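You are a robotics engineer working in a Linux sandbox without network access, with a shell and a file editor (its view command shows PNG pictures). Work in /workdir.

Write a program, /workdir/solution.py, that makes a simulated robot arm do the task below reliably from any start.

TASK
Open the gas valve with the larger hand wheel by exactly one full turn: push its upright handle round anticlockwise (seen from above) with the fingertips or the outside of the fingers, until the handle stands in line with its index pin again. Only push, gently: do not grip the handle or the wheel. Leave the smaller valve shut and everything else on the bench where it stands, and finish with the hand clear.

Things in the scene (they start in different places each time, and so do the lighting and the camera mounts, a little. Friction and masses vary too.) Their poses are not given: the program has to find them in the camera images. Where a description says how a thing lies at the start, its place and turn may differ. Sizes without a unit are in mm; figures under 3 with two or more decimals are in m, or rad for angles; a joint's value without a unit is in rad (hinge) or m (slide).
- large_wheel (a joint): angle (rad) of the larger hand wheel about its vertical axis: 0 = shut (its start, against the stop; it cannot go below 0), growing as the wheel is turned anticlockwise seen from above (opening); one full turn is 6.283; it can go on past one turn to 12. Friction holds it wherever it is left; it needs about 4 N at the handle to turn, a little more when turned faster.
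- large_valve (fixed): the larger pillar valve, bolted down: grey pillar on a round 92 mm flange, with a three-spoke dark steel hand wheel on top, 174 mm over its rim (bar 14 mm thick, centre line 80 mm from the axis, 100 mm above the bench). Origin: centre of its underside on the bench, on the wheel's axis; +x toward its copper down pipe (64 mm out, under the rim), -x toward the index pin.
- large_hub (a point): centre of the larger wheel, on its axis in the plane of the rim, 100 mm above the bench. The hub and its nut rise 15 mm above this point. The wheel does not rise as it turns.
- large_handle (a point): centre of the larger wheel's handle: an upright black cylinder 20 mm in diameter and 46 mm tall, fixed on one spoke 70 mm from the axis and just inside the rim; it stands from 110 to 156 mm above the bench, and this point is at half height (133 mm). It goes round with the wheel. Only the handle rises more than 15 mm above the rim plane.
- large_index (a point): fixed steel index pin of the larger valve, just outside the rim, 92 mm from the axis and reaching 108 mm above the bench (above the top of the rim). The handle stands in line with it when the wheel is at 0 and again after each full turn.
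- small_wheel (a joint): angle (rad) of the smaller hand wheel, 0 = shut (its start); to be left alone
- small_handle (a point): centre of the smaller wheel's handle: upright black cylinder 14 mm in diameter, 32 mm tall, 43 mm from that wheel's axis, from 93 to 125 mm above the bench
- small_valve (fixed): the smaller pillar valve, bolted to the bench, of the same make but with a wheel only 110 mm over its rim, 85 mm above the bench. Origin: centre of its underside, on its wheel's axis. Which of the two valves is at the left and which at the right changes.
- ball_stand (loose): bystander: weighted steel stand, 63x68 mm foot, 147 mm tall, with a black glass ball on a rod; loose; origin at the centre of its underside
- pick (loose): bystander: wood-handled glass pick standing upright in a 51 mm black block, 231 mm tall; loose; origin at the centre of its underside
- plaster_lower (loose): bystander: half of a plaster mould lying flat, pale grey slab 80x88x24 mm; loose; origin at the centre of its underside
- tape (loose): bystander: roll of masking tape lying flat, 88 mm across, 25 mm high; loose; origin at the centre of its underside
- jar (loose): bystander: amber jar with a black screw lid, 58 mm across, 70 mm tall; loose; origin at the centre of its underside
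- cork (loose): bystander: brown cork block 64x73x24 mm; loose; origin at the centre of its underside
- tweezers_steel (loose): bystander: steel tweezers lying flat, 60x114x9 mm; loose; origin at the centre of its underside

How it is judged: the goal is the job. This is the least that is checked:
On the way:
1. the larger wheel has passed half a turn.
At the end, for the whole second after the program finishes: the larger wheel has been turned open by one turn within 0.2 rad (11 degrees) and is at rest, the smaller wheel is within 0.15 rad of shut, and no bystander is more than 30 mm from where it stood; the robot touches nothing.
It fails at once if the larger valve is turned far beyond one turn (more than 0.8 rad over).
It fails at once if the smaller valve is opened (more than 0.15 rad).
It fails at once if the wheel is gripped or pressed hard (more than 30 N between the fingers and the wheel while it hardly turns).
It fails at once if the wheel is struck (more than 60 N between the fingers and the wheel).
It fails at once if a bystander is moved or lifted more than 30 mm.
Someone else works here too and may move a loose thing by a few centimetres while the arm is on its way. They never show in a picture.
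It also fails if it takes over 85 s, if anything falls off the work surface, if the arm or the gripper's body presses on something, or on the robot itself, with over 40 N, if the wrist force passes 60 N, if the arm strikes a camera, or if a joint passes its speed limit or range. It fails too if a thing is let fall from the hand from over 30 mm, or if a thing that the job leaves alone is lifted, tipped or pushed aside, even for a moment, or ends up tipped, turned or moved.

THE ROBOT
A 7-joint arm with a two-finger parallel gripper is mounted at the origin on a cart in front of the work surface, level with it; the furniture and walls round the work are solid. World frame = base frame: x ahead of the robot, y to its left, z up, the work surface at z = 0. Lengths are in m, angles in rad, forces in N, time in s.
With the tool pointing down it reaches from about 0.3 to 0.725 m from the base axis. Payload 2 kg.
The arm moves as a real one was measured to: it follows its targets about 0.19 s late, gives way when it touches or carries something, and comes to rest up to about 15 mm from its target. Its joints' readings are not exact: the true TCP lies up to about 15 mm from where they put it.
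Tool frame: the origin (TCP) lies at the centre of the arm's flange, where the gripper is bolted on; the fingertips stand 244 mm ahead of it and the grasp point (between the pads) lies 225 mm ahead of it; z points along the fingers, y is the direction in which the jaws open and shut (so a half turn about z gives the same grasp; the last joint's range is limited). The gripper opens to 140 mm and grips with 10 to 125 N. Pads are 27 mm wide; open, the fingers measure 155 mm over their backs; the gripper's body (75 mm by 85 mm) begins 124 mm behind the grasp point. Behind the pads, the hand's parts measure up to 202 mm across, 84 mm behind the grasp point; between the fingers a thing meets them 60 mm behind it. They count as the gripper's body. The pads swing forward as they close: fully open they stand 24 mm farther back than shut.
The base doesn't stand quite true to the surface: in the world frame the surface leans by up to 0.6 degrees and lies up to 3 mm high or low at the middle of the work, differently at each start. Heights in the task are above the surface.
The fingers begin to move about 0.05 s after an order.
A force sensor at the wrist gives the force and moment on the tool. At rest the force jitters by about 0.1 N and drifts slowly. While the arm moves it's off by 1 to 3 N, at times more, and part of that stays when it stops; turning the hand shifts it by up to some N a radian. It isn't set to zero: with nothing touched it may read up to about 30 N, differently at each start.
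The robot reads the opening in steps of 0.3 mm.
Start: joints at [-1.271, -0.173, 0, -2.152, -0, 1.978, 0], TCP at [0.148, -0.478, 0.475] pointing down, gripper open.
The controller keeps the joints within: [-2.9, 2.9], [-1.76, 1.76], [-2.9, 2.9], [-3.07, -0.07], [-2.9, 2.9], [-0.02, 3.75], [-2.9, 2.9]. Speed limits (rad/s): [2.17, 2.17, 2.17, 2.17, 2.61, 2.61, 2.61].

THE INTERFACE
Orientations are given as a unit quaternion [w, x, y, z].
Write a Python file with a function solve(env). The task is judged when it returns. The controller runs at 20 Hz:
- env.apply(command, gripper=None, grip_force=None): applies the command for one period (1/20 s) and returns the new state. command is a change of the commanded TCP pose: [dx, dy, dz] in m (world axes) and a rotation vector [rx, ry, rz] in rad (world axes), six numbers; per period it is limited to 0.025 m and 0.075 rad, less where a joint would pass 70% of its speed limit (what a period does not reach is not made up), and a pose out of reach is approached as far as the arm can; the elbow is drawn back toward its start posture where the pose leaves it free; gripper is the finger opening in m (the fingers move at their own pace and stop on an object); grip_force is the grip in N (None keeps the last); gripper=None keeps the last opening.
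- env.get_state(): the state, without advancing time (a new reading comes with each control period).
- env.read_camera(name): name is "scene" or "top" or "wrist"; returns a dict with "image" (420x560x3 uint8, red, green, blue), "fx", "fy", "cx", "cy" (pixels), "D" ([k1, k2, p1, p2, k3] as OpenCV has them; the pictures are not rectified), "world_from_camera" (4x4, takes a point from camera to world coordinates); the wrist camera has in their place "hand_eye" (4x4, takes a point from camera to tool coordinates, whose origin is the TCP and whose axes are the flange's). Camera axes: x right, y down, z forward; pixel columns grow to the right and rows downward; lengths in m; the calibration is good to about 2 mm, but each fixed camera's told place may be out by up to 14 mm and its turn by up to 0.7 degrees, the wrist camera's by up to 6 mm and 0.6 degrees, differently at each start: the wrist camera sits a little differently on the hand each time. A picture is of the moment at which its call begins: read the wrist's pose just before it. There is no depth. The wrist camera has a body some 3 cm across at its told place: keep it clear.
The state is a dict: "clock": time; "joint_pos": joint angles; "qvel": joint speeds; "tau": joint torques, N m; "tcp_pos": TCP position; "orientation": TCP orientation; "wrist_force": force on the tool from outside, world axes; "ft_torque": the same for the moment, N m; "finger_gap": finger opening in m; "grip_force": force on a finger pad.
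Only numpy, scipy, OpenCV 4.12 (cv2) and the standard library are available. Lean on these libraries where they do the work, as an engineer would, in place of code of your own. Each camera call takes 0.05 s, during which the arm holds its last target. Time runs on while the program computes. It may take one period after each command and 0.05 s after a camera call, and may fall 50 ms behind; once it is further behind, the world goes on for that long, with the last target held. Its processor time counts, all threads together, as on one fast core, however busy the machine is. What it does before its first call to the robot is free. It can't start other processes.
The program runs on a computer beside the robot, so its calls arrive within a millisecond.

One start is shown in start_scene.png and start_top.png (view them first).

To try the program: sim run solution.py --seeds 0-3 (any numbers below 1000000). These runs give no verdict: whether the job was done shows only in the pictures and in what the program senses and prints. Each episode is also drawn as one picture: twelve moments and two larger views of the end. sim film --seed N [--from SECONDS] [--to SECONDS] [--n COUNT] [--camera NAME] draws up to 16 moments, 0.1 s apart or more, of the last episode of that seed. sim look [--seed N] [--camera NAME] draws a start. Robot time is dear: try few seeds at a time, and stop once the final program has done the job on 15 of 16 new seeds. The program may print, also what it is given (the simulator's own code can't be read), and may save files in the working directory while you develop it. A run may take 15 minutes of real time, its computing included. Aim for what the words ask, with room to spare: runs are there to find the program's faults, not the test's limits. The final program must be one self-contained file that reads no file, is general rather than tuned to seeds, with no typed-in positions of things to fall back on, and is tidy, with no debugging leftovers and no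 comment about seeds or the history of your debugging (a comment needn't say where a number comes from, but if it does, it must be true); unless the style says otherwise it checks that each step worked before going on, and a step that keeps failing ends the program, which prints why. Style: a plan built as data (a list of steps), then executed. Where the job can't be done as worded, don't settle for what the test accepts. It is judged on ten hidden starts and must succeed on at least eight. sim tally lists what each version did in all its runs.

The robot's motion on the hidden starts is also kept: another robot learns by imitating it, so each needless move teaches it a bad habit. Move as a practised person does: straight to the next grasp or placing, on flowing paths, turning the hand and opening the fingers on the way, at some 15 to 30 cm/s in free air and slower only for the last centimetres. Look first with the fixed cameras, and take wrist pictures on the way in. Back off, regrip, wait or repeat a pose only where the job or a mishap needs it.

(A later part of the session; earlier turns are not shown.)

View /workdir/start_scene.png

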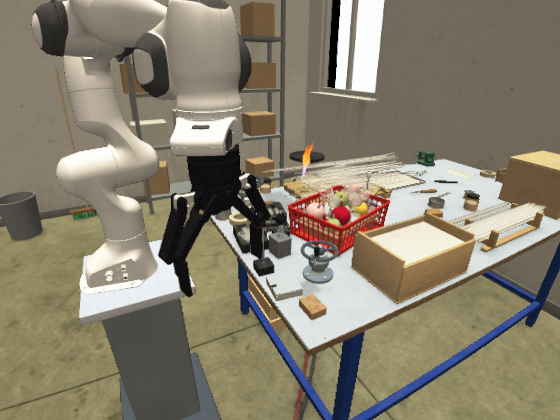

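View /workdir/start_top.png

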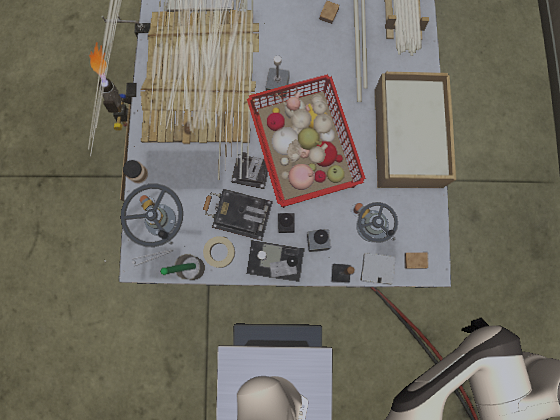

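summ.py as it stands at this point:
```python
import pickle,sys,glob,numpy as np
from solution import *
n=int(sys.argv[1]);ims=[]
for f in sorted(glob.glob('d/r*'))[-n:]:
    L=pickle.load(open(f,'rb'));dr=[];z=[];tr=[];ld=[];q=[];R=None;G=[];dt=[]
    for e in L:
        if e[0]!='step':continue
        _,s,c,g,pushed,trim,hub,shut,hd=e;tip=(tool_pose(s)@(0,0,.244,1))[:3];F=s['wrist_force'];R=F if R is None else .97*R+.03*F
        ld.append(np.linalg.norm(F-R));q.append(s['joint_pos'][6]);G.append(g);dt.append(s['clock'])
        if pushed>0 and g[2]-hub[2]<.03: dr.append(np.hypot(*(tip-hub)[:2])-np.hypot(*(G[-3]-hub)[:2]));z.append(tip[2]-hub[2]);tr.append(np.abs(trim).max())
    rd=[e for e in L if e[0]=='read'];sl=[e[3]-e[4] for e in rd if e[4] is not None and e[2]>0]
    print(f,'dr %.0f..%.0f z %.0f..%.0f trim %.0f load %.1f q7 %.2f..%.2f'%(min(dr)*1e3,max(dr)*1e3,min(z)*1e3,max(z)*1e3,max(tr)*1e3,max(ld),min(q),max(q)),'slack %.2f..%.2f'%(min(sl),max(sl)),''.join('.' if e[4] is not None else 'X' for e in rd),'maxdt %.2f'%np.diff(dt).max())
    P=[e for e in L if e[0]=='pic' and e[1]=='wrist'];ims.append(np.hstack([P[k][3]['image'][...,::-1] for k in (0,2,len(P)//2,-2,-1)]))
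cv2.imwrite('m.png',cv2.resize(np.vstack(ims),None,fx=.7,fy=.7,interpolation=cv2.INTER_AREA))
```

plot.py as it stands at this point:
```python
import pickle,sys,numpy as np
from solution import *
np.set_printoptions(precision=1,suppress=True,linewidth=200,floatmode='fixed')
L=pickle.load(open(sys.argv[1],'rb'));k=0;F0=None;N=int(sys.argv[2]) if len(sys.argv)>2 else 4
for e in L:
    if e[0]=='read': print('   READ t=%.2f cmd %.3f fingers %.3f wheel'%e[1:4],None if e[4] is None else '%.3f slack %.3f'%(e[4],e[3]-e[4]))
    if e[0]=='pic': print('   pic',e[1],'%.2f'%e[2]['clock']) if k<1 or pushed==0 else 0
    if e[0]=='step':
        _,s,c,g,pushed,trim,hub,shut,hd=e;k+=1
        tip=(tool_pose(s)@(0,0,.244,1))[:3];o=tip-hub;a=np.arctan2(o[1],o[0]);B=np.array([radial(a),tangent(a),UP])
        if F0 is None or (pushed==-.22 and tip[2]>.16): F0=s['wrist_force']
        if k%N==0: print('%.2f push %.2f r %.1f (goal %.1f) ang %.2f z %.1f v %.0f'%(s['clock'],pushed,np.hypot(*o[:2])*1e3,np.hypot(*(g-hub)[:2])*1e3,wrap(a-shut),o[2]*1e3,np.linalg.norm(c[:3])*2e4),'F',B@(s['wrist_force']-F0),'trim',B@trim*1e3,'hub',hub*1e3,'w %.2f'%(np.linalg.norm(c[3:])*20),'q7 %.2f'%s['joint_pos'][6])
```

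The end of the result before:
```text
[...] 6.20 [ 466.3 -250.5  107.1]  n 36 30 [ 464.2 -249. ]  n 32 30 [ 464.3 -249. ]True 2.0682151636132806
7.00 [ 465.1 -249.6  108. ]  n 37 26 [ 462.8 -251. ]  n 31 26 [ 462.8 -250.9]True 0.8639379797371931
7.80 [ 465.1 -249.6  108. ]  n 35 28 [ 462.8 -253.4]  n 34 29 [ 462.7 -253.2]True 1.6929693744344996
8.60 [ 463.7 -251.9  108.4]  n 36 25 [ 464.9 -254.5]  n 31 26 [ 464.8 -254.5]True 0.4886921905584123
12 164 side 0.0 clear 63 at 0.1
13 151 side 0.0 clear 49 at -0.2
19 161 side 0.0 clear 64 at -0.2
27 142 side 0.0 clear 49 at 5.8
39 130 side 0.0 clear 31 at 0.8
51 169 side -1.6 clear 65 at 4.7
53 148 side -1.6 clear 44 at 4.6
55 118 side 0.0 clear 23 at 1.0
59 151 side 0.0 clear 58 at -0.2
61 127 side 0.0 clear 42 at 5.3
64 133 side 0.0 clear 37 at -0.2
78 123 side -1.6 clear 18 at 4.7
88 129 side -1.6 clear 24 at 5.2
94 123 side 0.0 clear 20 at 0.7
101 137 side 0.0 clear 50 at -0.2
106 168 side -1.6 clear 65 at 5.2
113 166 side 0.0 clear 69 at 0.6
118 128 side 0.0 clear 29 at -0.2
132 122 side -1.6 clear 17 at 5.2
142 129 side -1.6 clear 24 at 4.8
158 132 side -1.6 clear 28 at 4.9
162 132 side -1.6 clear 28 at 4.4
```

```bash
cd /workdir; cat solution.py wrap.py > dev.py; for s in 10 140 145 94; do sim run dev.py --seeds $s; done; python3 summ.py 4
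```

View /workdir/m.png

```text
seed 10: ran (14.7 s)
  peaks (forces smoothed over 0.04 s; joint_speed as a share of its limit): {'wrist_N': 8.03, 'joint_speed': 0.54}
  printed:
    Valve open: the handle stands +0.044 rad from the index pin.
    eye [-3.2 -4. ]
    hub [0.508 0.302 0.101] shut 2.74 side 0.0 slants [-1.18, 0.0]
    d/r1799216347463.pkl
seed 10 drawn, picture: /workdir/pics/film_11_10.png
1 run
seed 140: ran (14.35 s)
  peaks (forces smoothed over 0.04 s; joint_speed as a share of its limit): {'wrist_N': 8.4, 'joint_speed': 0.51}
  printed:
    Valve open: the handle stands +0.000 rad from the index pin.
    eye [-0.8 -2. ]
    hub [0.603 0.295 0.101] shut 2.73 side 0.0 slants [-1.12, 0.0]
    d/r1799216375787.pkl
seed 140 drawn, picture: /workdir/pics/film_12_140.png
1 run
seed 145: ran (14.95 s)
  peaks (forces smoothed over 0.04 s; joint_speed as a share of its limit): {'wrist_N': 7.41, 'joint_speed': 0.5}
  printed:
    Valve open: the handle stands -0.000 rad from the index pin.
    eye [-5.6  0.8]
    hub [0.605 0.332 0.104] shut 2.71 side 1.6 slants [-0.0, 1.12]
    d/r1799216406576.pkl
seed 145 drawn, picture: /workdir/pics/film_13_145.png
1 run
seed 94: ran (12.85 s)
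  peaks (forces smoothed over 0.04 s; joint_speed as a share of its limit): {'wrist_N': 7.33, 'joint_speed': 0.63}
  printed:
    Valve open: the handle stands +0.026 rad from the index pin.
    eye [-0.4 -0.8]
    hub [ 0.412 -0.289  0.098] shut 1.65 side 0.0 slants [-1.13, 0.0]
    d/r1799216441627.pkl
seed 94 drawn, picture: /workdir/pics/film_14_94.png
1 run
d/r1799216347463.pkl dr -13..5 z 22..31 trim 29 load 9.5 q7 -2.27..2.81 slack -0.08..0.04 ............... maxdt 0.10
d/r1799216375787.pkl dr -13..6 z 22..31 trim 29 load 10.1 q7 -2.14..2.81 slack -0.10..0.01 .............. maxdt 0.10
d/r1799216406576.pkl dr -7..3 z 24..31 trim 31 load 8.8 q7 -2.63..2.78 slack -0.07..0.03 ............... maxdt 0.10
d/r1799216441627.pkl dr -8..7 z 24..31 trim 25 load 7.5 q7 -2.38..2.79 slack -0.05..0.05 ............... maxdt 0.10
```

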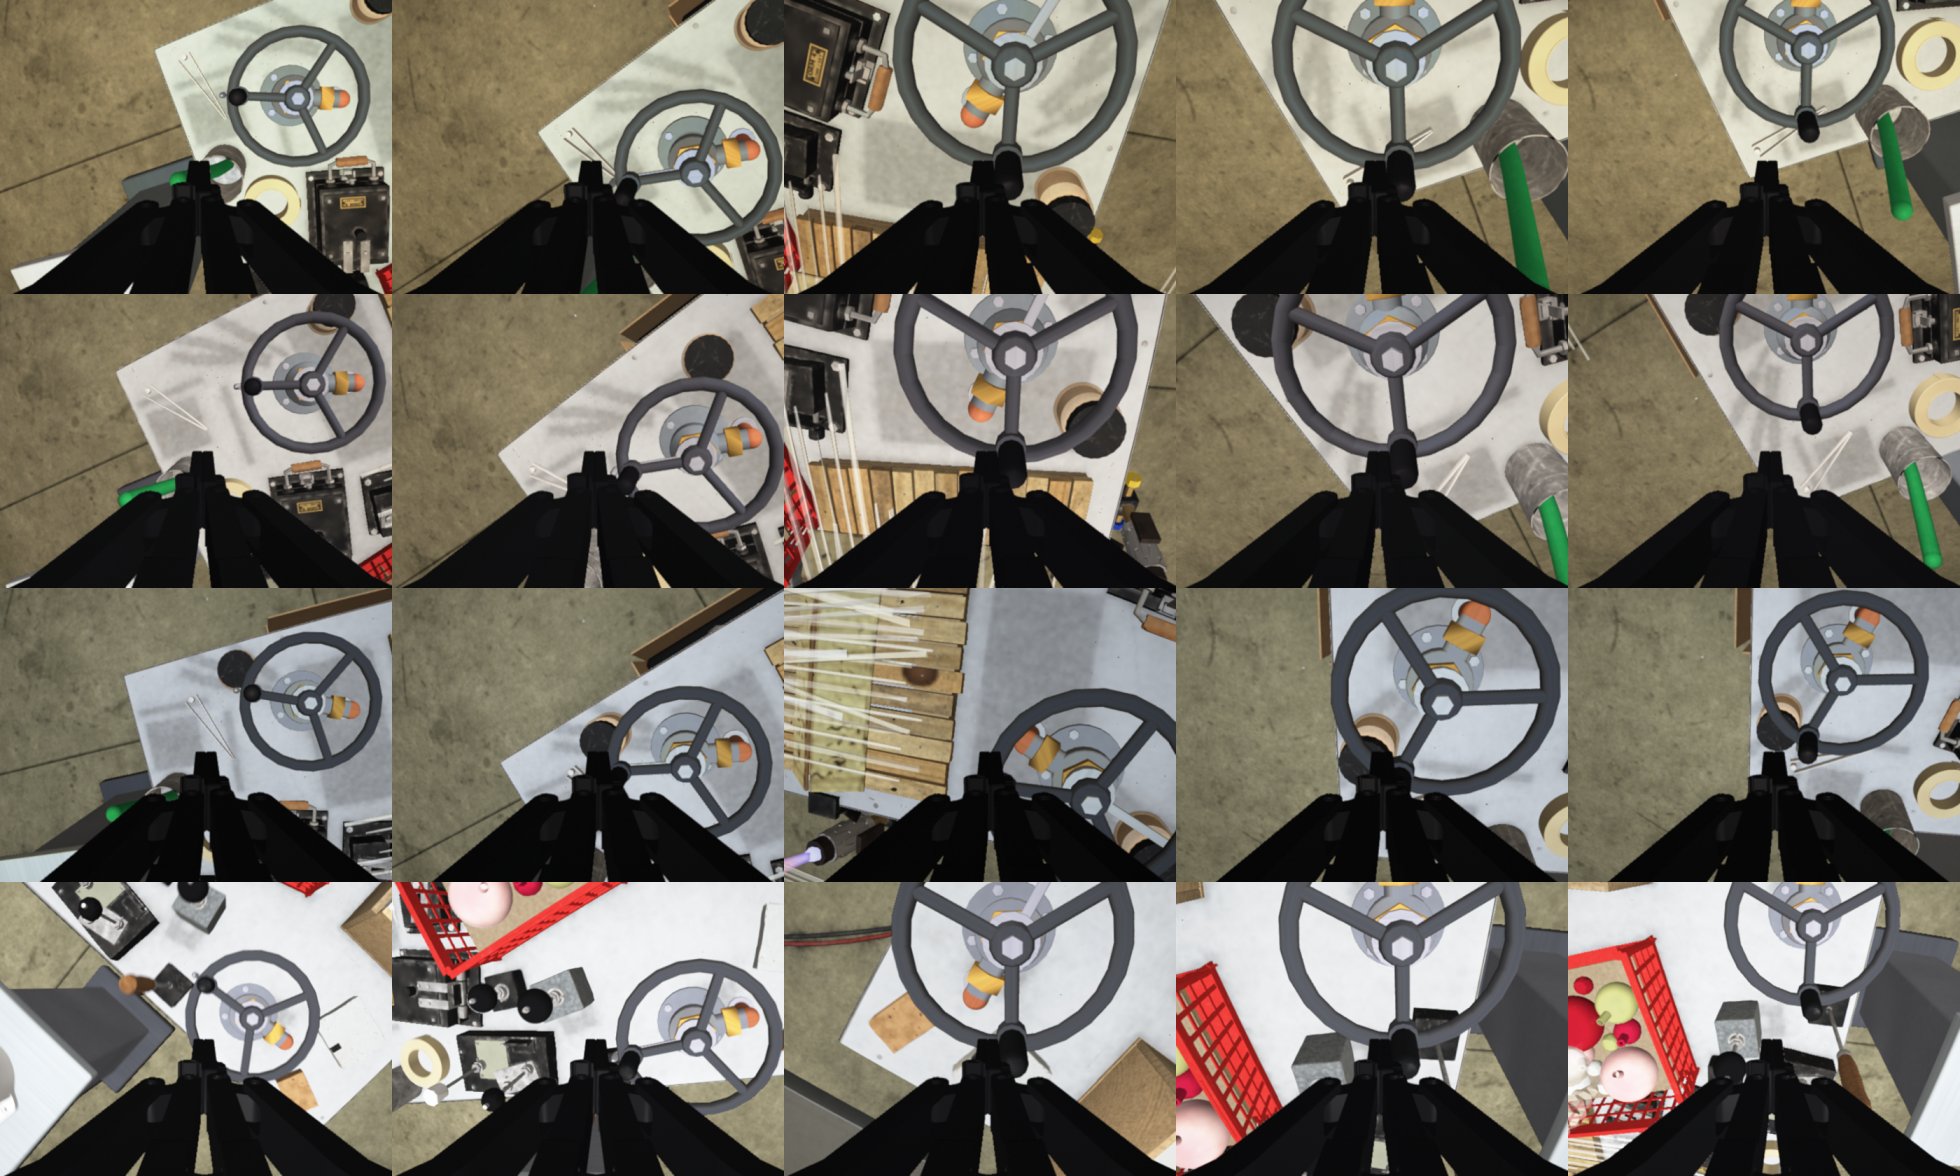

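```bash
cd /workdir; python3 plot.py d/r1799216347463.pkl 3 | sed -n '20,200p' | cut -c1-175 | sed 's/hub.*\] w/w/'; python3 plot.py d/r1799216375787.pkl 4 | sed -n '18,50p' | sed 's/hub.*\] w/w/'
```

```text
2.90 push -0.22 r 212.3 (goal 177.4) ang 1.25 z 184.5 v 286 F [0.0 0.0 0.0] trim [-13.0  -6.7   1.7] w 0.51 q7 1.68
3.05 push -0.22 r 169.7 (goal 140.4) ang 1.14 z 184.4 v 259 F [0.0 0.0 0.0] trim [-13.5  -7.5   1.9] w 0.52 q7 1.86
3.20 push -0.22 r 134.4 (goal 107.2) ang 0.99 z 185.2 v 274 F [0.0 0.0 0.0] trim [-12.6  -8.4   2.0] w 0.50 q7 2.05
3.35 push -0.22 r 105.6 (goal 82.4) ang 0.79 z 186.4 v 301 F [0.0 0.0 0.0] trim [-11.8  -9.9   1.8] w 0.47 q7 2.24
   READ t=3.45 cmd -0.220 fingers 0.000 wheel -0.009 slack 0.009
3.55 push -0.22 r 90.6 (goal 88.3) ang 0.17 z 187.6 v 201 F [0.0 0.0 0.0] trim [ -4.7 -16.5   1.1] w 0.56 q7 2.49
3.70 push -0.22 r 90.0 (goal 90.4) ang -0.21 z 185.8 v 144 F [0.0 0.0 0.0] trim [  1.5 -19.6  -0.1] w 0.56 q7 2.66
   READ t=3.85 cmd -0.220 fingers 0.000 wheel -0.009 slack 0.009
3.90 push -0.22 r 93.6 (goal 88.8) ang -0.51 z 166.5 v 296 F [0.0 0.0 0.0] trim [  7.0 -19.1  -1.6] w 0.33 q7 2.80
4.05 push -0.22 r 92.0 (goal 88.1) ang -0.57 z 143.0 v 124 F [0.0 0.0 0.0] trim [  6.8 -16.6  -2.4] w 0.06 q7 2.81
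4.20 push -0.22 r 86.9 (goal 87.5) ang -0.56 z 121.6 v 121 F [0.0 0.0 0.0] trim [  5.9 -14.0  -2.2] w 0.04 q7 2.81
   READ t=4.25 cmd -0.220 fingers 0.000 wheel -0.000 slack 0.000
4.40 push -0.22 r 85.1 (goal 86.4) ang -0.54 z 99.7 v 149 F [0.0 0.0 0.0] trim [  6.0 -12.5  -2.1] w 0.03 q7 2.81
4.55 push -0.22 r 86.3 (goal 86.7) ang -0.53 z 80.9 v 140 F [0.0 0.0 0.0] trim [  6.2 -11.2  -2.9] w 0.06 q7 2.81
4.70 push -0.22 r 86.5 (goal 86.8) ang -0.51 z 58.9 v 107 F [ 0.7 -0.2 -1.5] trim [  6.0 -10.3  -3.6] w 0.06 q7 2.81
4.85 push -0.22 r 85.9 (goal 86.9) ang -0.49 z 38.7 v 39 F [ 0.4 -2.2 -0.2] trim [ 5.9 -9.9 -3.6] w 0.05 q7 2.81
5.00 push -0.15 r 86.0 (goal 86.4) ang -0.48 z 26.4 v 13 F [ 1.3 -1.0 -1.1] trim [ 6.0 -9.9 -3.2] w 0.12 q7 2.81
5.15 push -0.09 r 85.9 (goal 85.6) ang -0.46 z 23.2 v 36 F [ 1.2 -0.4 -0.8] trim [ 6.1 -9.9 -2.3] w 0.11 q7 2.81
5.30 push -0.02 r 85.5 (goal 84.7) ang -0.46 z 21.7 v 46 F [ 0.6 -1.4 -0.7] trim [ 6.0 -8.6 -0.6] w 0.12 q7 2.81
5.45 push 0.05 r 83.8 (goal 83.9) ang -0.41 z 23.2 v 34 F [ 0.5 -1.9 -1.4] trim [ 5.5 -6.4  1.2] w 0.11 q7 2.81
5.60 push 0.12 r 81.6 (goal 83.1) ang -0.33 z 26.4 v 20 F [ 1.2 -1.9  0.0] trim [ 5.0 -4.3  2.3] w 0.11 q7 2.81
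5.75 push 0.20 r 81.0 (goal 82.1) ang -0.29 z 27.1 v 44 F [ 0.8 -4.6 -1.0] trim [ 4.8 -2.3  2.6] w 0.16 q7 2.81
5.90 push 0.32 r 80.5 (goal 80.7) ang -0.25 z 27.0 v 60 F [ 1.7 -6.5 -1.4] trim [4.0 0.7 2.9] w 0.21 q7 2.81
6.05 push 0.46 r 78.9 (goal 79.0) ang -0.15 z 26.8 v 55 F [ 0.9 -7.4 -1.8] trim [2.6 4.3 3.2] w 0.25 q7 2.81
6.20 push 0.62 r 76.4 (goal 77.9) ang -0.00 z 26.4 v 63 F [ 0.1 -6.0 -3.3] trim [1.1 7.7 3.6] w 0.30 q7 2.81
   READ t=6.25 cmd 0.618 fingers 0.295 wheel 0.340 slack -0.045
6.40 push 0.84 r 71.1 (goal 77.0) ang 0.25 z 26.0 v 60 F [-1.8 -7.8 -3.6] trim [-1.2 10.4  4.2] w 0.31 q7 2.81
6.55 push 1.00 r 68.2 (goal 76.3) ang 0.46 z 25.6 v 37 F [-2.2 -7.9 -4.5] trim [-3.1 12.4  4.8] w 0.31 q7 2.80
6.70 push 1.17 r 65.6 (goal 75.8) ang 0.66 z 25.4 v 33 F [-4.8 -6.6 -3.6] trim [-4.4 13.8  5.6] w 0.33 q7 2.78
6.85 push 1.33 r 63.5 (goal 75.6) ang 0.86 z 25.2 v 30 F [-4.7 -7.7 -3.5] trim [-5.2 14.9  6.4] w 0.46 q7 2.76
   READ t=7.00 cmd 1.443 fingers 1.217 wheel 1.300 slack -0.083
7.05 push 1.55 r 63.2 (goal 75.2) ang 1.10 z 26.4 v 82 F [-5.6 -6.0 -2.9] trim [-5.9 16.3  7.2] w 1.48 q7 2.71
7.20 push 1.72 r 65.7 (goal 75.5) ang 1.28 z 28.0 v 35 F [-3.8 -5.7 -3.2] trim [-6.2 17.1  7.5] w 1.06 q7 2.63
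7.35 push 1.88 r 70.1 (goal 75.5) ang 1.46 z 29.8 v 41 F [-3.2 -6.0 -1.1] trim [-6.4 18.1  7.3] w 1.09 q7 2.50
7.50 push 2.05 r 70.5 (goal 75.5) ang 1.63 z 30.2 v 30 F [-4.1 -6.1  0.1] trim [-6.4 19.3  6.7] w 1.10 q7 2.35
7.65 push 2.21 r 70.2 (goal 75.5) ang 1.80 z 30.3 v 27 F [-3.1 -4.7  0.1] trim [-5.7 20.7  6.0] w 1.10 q7 2.21
   READ t=7.75 cmd 2.267 fingers 2.099 wheel 2.129 slack -0.030
7.85 push 2.43 r 69.8 (goal 75.5) ang 2.03 z 30.5 v 6 F [-3.8 -5.0  0.1] trim [-4.4 22.1  5.3] w 1.48 q7 2.02
8.00 push 2.60 r 69.4 (goal 75.5) ang 2.21 z 30.5 v 26 F [-2.7 -6.7  1.6] trim [-2.8 22.8  4.5] w 1.10 q7 1.87
8.15 push 2.76 r 70.1 (goal 75.5) ang 2.39 z 30.2 v 19 F [-6.2 -4.1  1.2] trim [-0.6 22.9  3.7] w 1.10 q7 1.70
8.30 push 2.93 r 72.6 (goal 75.5) ang 2.55 z 29.1 v 29 F [-3.2 -4.8  2.5] trim [ 1.0 22.6  3.2] w 1.10 q7 1.54
8.45 push 3.09 r 73.5 (goal 75.5) ang 2.70 z 28.9 v 32 F [-2.8 -4.9 -0.4] trim [ 2.6 22.6  2.9] w 1.10 q7 1.37
   READ t=8.50 cmd 3.092 fingers 2.936 wheel 2.932 slack 0.004
8.65 push 3.31 r 74.8 (goal 75.5) ang 2.86 z 29.1 v 31 F [-3.3 -5.7  0.9] trim [ 3.7 23.5  2.6] w 1.44 q7 1.18
8.80 push 3.48 r 77.4 (goal 75.5) ang 3.03 z 29.1 v 43 F [-2.3 -6.2 -1.8] trim [ 5.2 24.5  2.3] w 1.10 q7 0.99
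8.95 push 3.64 r 78.2 (goal 75.5) ang -3.09 z 29.1 v 38 F [-2.6 -5.5 -1.4] trim [ 6.3 25.5  1.9] w 1.10 q7 0.81
9.10 push 3.81 r 78.3 (goal 75.5) ang -2.93 z 29.1 v 37 F [-0.2 -5.2  0.1] trim [ 7.3 26.2  1.6] w 1.10 q7 0.63
   READ t=9.25 cmd 3.917 fingers 3.698 wheel 3.656 slack 0.041
9.30 push 4.03 r 78.6 (goal 75.4) ang -2.73 z 29.1 v 131 F [ 1.1 -5.2 -1.2] trim [ 8.5 26.6  1.3] w 1.48 q7 0.39
9.45 push 4.19 r 78.5 (goal 75.5) ang -2.56 z 29.0 v 46 F [ 1.9 -6.6 -2.0] trim [ 9.2 26.9  1.0] w 1.10 q7 0.23
9.60 push 4.36 r 78.6 (goal 75.5) ang -2.36 z 29.0 v 25 F [ 2.3 -5.2 -1.0] trim [10.9 26.4  0.7] w 1.10 q7 0.02
9.75 push 4.52 r 78.8 (goal 75.5) ang -2.17 z 28.9 v 25 F [ 2.6 -6.3 -1.2] trim [11.8 25.0  0.4] w 1.10 q7 -0.18
9.90 push 4.69 r 79.7 (goal 75.5) ang -2.01 z 28.9 v 31 F [-0.5 -5.5 -0.6] trim [11.7 23.4  0.1] w 1.10 q7 -0.38
   READ t=10.00 cmd 4.742 fingers 4.555 wheel 4.520 slack 0.034
10.10 push 4.91 r 79.7 (goal 75.5) ang -1.84 z 28.8 v 20 F [-1.4 -5.6 -1.0] trim [10.2 22.0 -0.2] w 1.48 q7 -0.62
10.25 push 5.07 r 79.8 (goal 75.5) ang -1.68 z 28.5 v 37 F [-2.5 -5.9  2.2] trim [ 9.2 21.4 -0.3] w 1.10 q7 -0.80
10.40 push 5.24 r 80.0 (goal 75.5) ang -1.50 z 28.3 v 32 F [ 1.2 -8.9  1.2] trim [ 8.3 20.5 -0.5] w 1.10 q7 -0.99
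10.55 push 5.40 r 80.0 (goal 75.5) ang -1.33 z 28.2 v 32 F [ 1.0 -7.3  0.6] trim [ 6.9 19.5 -0.5] w 1.10 q7 -1.17
10.70 push 5.57 r 80.0 (goal 75.5) ang -1.16 z 28.0 v 31 F [ 2.8 -5.6 -0.2] trim [ 5.1 18.5 -0.6] w 1.10 q7 -1.34
   READ t=10.75 cmd 5.567 fingers 5.359 wheel 5.315 slack 0.044
10.90 push 5.79 r 80.1 (goal 75.5) ang -0.96 z 27.7 v 19 F [ 4.4 -6.6  0.3] trim [ 2.3 17.0 -0.5] w 1.44 q7 -1.55
11.05 push 5.94 r 80.0 (goal 75.5) ang -0.77 z 27.5 v 25 F [ 4.4 -6.4 -0.4] trim [ 0.5 16.4 -0.4] w 0.94 q7 -1.72
   READ t=11.10 cmd 5.941 fingers 5.751 wheel 5.716 slack 0.035
11.25 push 6.09 r 80.4 (goal 75.5) ang -0.56 z 27.4 v 20 F [ 2.6 -7.1 -0.1] trim [-1.2 15.6 -0.3] w 0.59 q7 -1.91
11.40 push 6.16 r 80.4 (goal 75.5) ang -0.43 z 27.3 v 17 F [ 3.6 -6.4  0.3] trim [-2.4 15.4 -0.1] w 0.43 q7 -2.03
   READ t=11.45 cmd 6.159 fingers 6.089 wheel 6.056 slack 0.032
11.60 push 6.23 r 80.7 (goal 75.5) ang -0.32 z 27.3 v 15 F [ 2.8 -6.0 -0.3] trim [-4.0 14.7  0.2] w 0.28 q7 -2.13
11.75 push 6.26 r 80.7 (goal 75.5) ang -0.25 z 27.3 v 16 F [ 4.1 -5.3 -1.0] trim [-5.4 13.9  0.4] w 0.20 q7 -2.19
   READ t=11.80 cmd 6.260 fingers 6.267 wheel 6.248 slack 0.019
11.95 push 6.29 r 79.6 (goal 75.5) ang -0.20 z 27.6 v 9 F [ 3.0 -5.2 -1.2] trim [-6.9 12.8  0.5] w 0.11 q7 -2.24
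12.10 push 6.29 r 78.2 (goal 75.5) ang -0.18 z 27.9 v 9 F [ 2.6 -5.1 -1.5] trim [-7.8 11.8  0.6] w 0.00 q7 -2.26
   READ t=12.15 cmd 6.287 fingers 6.336 wheel 6.327 slack 0.010
12.30 push 6.29 r 76.7 (goal 76.2) ang -0.18 z 28.3 v 131 F [ 0.1 -1.8 -1.5] trim [-1.4 -4.2 -2.2] w 0.00 q7 -2.27
12.45 push 6.29 r 75.8 (goal 78.6) ang -0.26 z 29.4 v 84 F [-1.0 -1.4 -0.5] trim [ 2.0 -9.4 -3.1] w 0.00 q7 -2.27
12.60 push 6.29 r 82.0 (goal 79.3) ang -0.39 z 33.0 v 167 F [ 0.7 -2.7 -1.5] trim [ 4.0 -9.9 -3.1] w 0.00 q7 -2.26
12.75 push 6.29 r 85.5 (goal 79.3) ang -0.43 z 45.4 v 235 F [ 0.1 -2.6 -1.2] trim [ 3.0 -8.9 -1.8] w 0.00 q7 -2.25
12.90 push 6.29 r 80.5 (goal 79.3) ang -0.44 z 70.8 v 161 F [-0.2 -4.1 -0.9] trim [ 1.6 -7.5  1.1] w 0.00 q7 -2.25
13.05 push 6.29 r 74.8 (goal 79.3) ang -0.43 z 102.5 v 42 F [ 0.4 -1.9 -0.0] trim [ 1.8 -6.1  3.7] w 0.00 q7 -2.25
13.20 push 6.29 r 75.8 (goal 79.3) ang -0.43 z 122.7 v 40 F [ 0.7 -1.5  1.2] trim [ 3.1 -5.0  3.6] w 0.00 q7 -2.24
13.35 push 6.29 r 79.8 (goal 79.3) ang -0.42 z 124.7 v 22 F [ 0.8 -2.3 -0.8] trim [ 3.7 -3.8  2.0] w 0.00 q7 -2.23
   READ t=13.40 cmd 6.287 fingers 6.327 wheel 6.327 slack 0.000
3.45 push -0.22 r 107.4 (goal 85.9) ang 0.74 z 189.5 v 275 F [0.0 0.0 0.0] trim [-14.7  -9.2  -0.4] w 0.47 q7 2.43
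   READ t=3.55 cmd -0.220 fingers 0.000 wheel -0.009 slack 0.009
3.70 push -0.22 r 102.8 (goal 96.7) ang -0.00 z 183.1 v 174 F [0.0 0.0 0.0] trim [ -4.6 -16.0  -2.1] w 0.56 q7 2.68
3.90 push -0.22 r 96.7 (goal 91.9) ang -0.36 z 173.4 v 145 F [0.0 0.0 0.0] trim [  0.4 -17.0  -2.2] w 0.05 q7 2.80
   READ t=3.95 cmd -0.220 fingers 0.000 wheel 0.000 slack 0.000
4.15 push -0.22 r 90.5 (goal 88.4) ang -0.52 z 141.5 v 122 F [0.0 0.0 0.0] trim [  2.4 -14.6  -2.7] w 0.06 q7 2.81
   READ t=4.35 cmd -0.220 fingers 0.000 wheel 0.000 slack 0.000
4.40 push -0.22 r 83.0 (goal 86.2) ang -0.53 z 110.3 v 272 F [0.0 0.0 0.0] trim [  2.9 -12.9  -2.2] w 0.09 q7 2.81
4.60 push -0.22 r 85.6 (goal 86.1) ang -0.55 z 87.2 v 144 F [0.0 0.0 0.0] trim [  4.1 -11.3  -3.0] w 0.09 q7 2.81
4.80 push -0.22 r 86.5 (goal 86.1) ang -0.52 z 56.8 v 97 F [ 0.3  0.4 -0.3] trim [ 3.8 -9.8 -3.7] w 0.10 q7 2.81
5.00 push -0.20 r 84.6 (goal 86.1) ang -0.49 z 33.2 v 10 F [-0.1  0.3 -0.9] trim [ 3.6 -9.4 -3.2] w 0.13 q7 2.81
5.20 push -0.11 r 84.6 (goal 85.0) ang -0.46 z 25.0 v 21 F [-1.1 -0.6  0.2] trim [ 4.0 -9.9 -2.6] w 0.12 q7 2.81
5.40 push -0.02 r 84.5 (goal 83.9) ang -0.45 z 22.2 v 44 F [-0.4  0.2 -0.9] trim [ 4.1 -8.8 -0.9] w 0.12 q7 2.81
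5.60 push 0.07 r 81.3 (goal 82.7) ang -0.40 z 24.2 v 32 F [-1.0  1.1 -0.2] trim [ 3.7 -5.7  1.3] w 0.11 q7 2.81
5.80 push 0.17 r 79.4 (goal 81.5) ang -0.28 z 27.3 v 17 F [-0.6 -2.8 -2.8] trim [ 3.6 -2.9  2.3] w 0.14 q7 2.81
6.00 push 0.32 r 78.7 (goal 79.8) ang -0.25 z 27.1 v 61 F [ 0.6 -3.3 -0.3] trim [3.3 0.4 2.6] w 0.21 q7 2.81
6.20 push 0.51 r 76.8 (goal 78.1) ang -0.12 z 26.9 v 71 F [-1.5 -4.6 -0.7] trim [1.8 5.5 3.0] w 0.27 q7 2.81
   READ t=6.35 cmd 0.617 fingers 0.286 wheel 0.314 slack -0.028
6.45 push 0.78 r 71.2 (goal 76.9) ang 0.17 z 26.5 v 56 F [-1.9 -5.7 -2.3] trim [-0.9 10.1  3.5] w 0.31 q7 2.81
6.65 push 1.00 r 67.1 (goal 76.1) ang 0.45 z 26.3 v 36 F [-3.1 -6.9 -2.5] trim [-3.3 13.2  4.1] w 0.31 q7 2.80
6.85 push 1.22 r 63.8 (goal 75.6) ang 0.72 z 26.2 v 33 F [-3.3 -7.0 -2.3] trim [-4.5 15.2  4.8] w 0.41 q7 2.77
   READ t=7.05 cmd 1.387 fingers 1.137 wheel 1.239 slack -0.102
7.10 push 1.50 r 62.8 (goal 75.6) ang 1.02 z 26.9 v 86 F [-4.8 -4.7 -1.6] trim [-5.1 17.2  5.5] w 1.48 q7 2.70
7.30 push 1.72 r 67.2 (goal 75.5) ang 1.27 z 28.5 v 38 F [-2.0 -7.1 -1.1] trim [-5.3 18.6  5.7] w 1.08 q7 2.57
7.50 push 1.94 r 70.7 (goal 75.5) ang 1.50 z 29.8 v 35 F [ 0.4 -6.1 -1.8] trim [-5.4 20.3  5.3] w 1.10 q7 2.38
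7.70 push 2.16 r 69.7 (goal 75.5) ang 1.73 z 30.0 v 30 F [-0.3 -5.5 -1.7] trim [-4.7 22.1  4.5] w 1.10 q7 2.18
   READ t=7.75 cmd 2.157 fingers 1.960 wheel 2.025 slack -0.064
7.95 push 2.43 r 69.4 (goal 75.5) ang 2.01 z 30.3 v 34 F [-1.6 -9.0 -0.2] trim [-2.9 23.9  3.6] w 1.10 q7 1.94
8.15 push 2.65 r 69.5 (goal 75.5) ang 2.27 z 30.2 v 19 F [-0.6 -7.0  1.6] trim [-0.1 24.3  2.7] w 1.10 q7 1.72
8.35 push 2.87 r 73.8 (goal 75.5) ang 2.49 z 28.8 v 33 F [ 0.8 -5.8  0.7] trim [ 1.9 23.9  2.0] w 1.10 q7 1.50
   READ t=8.50 cmd 2.982 fingers 2.817 wheel 2.845 slack -0.028
8.60 push 3.15 r 76.4 (goal 75.5) ang 2.72 z 28.6 v 18 F [-1.2 -8.0 -0.9] trim [ 3.7 24.5  1.7] w 1.48 q7 1.25
8.80 push 3.37 r 76.2 (goal 75.5) ang 2.94 z 28.6 v 32 F [-0.1 -6.4 -0.2] trim [ 5.4 25.5  1.5] w 1.10 q7 1.03
```

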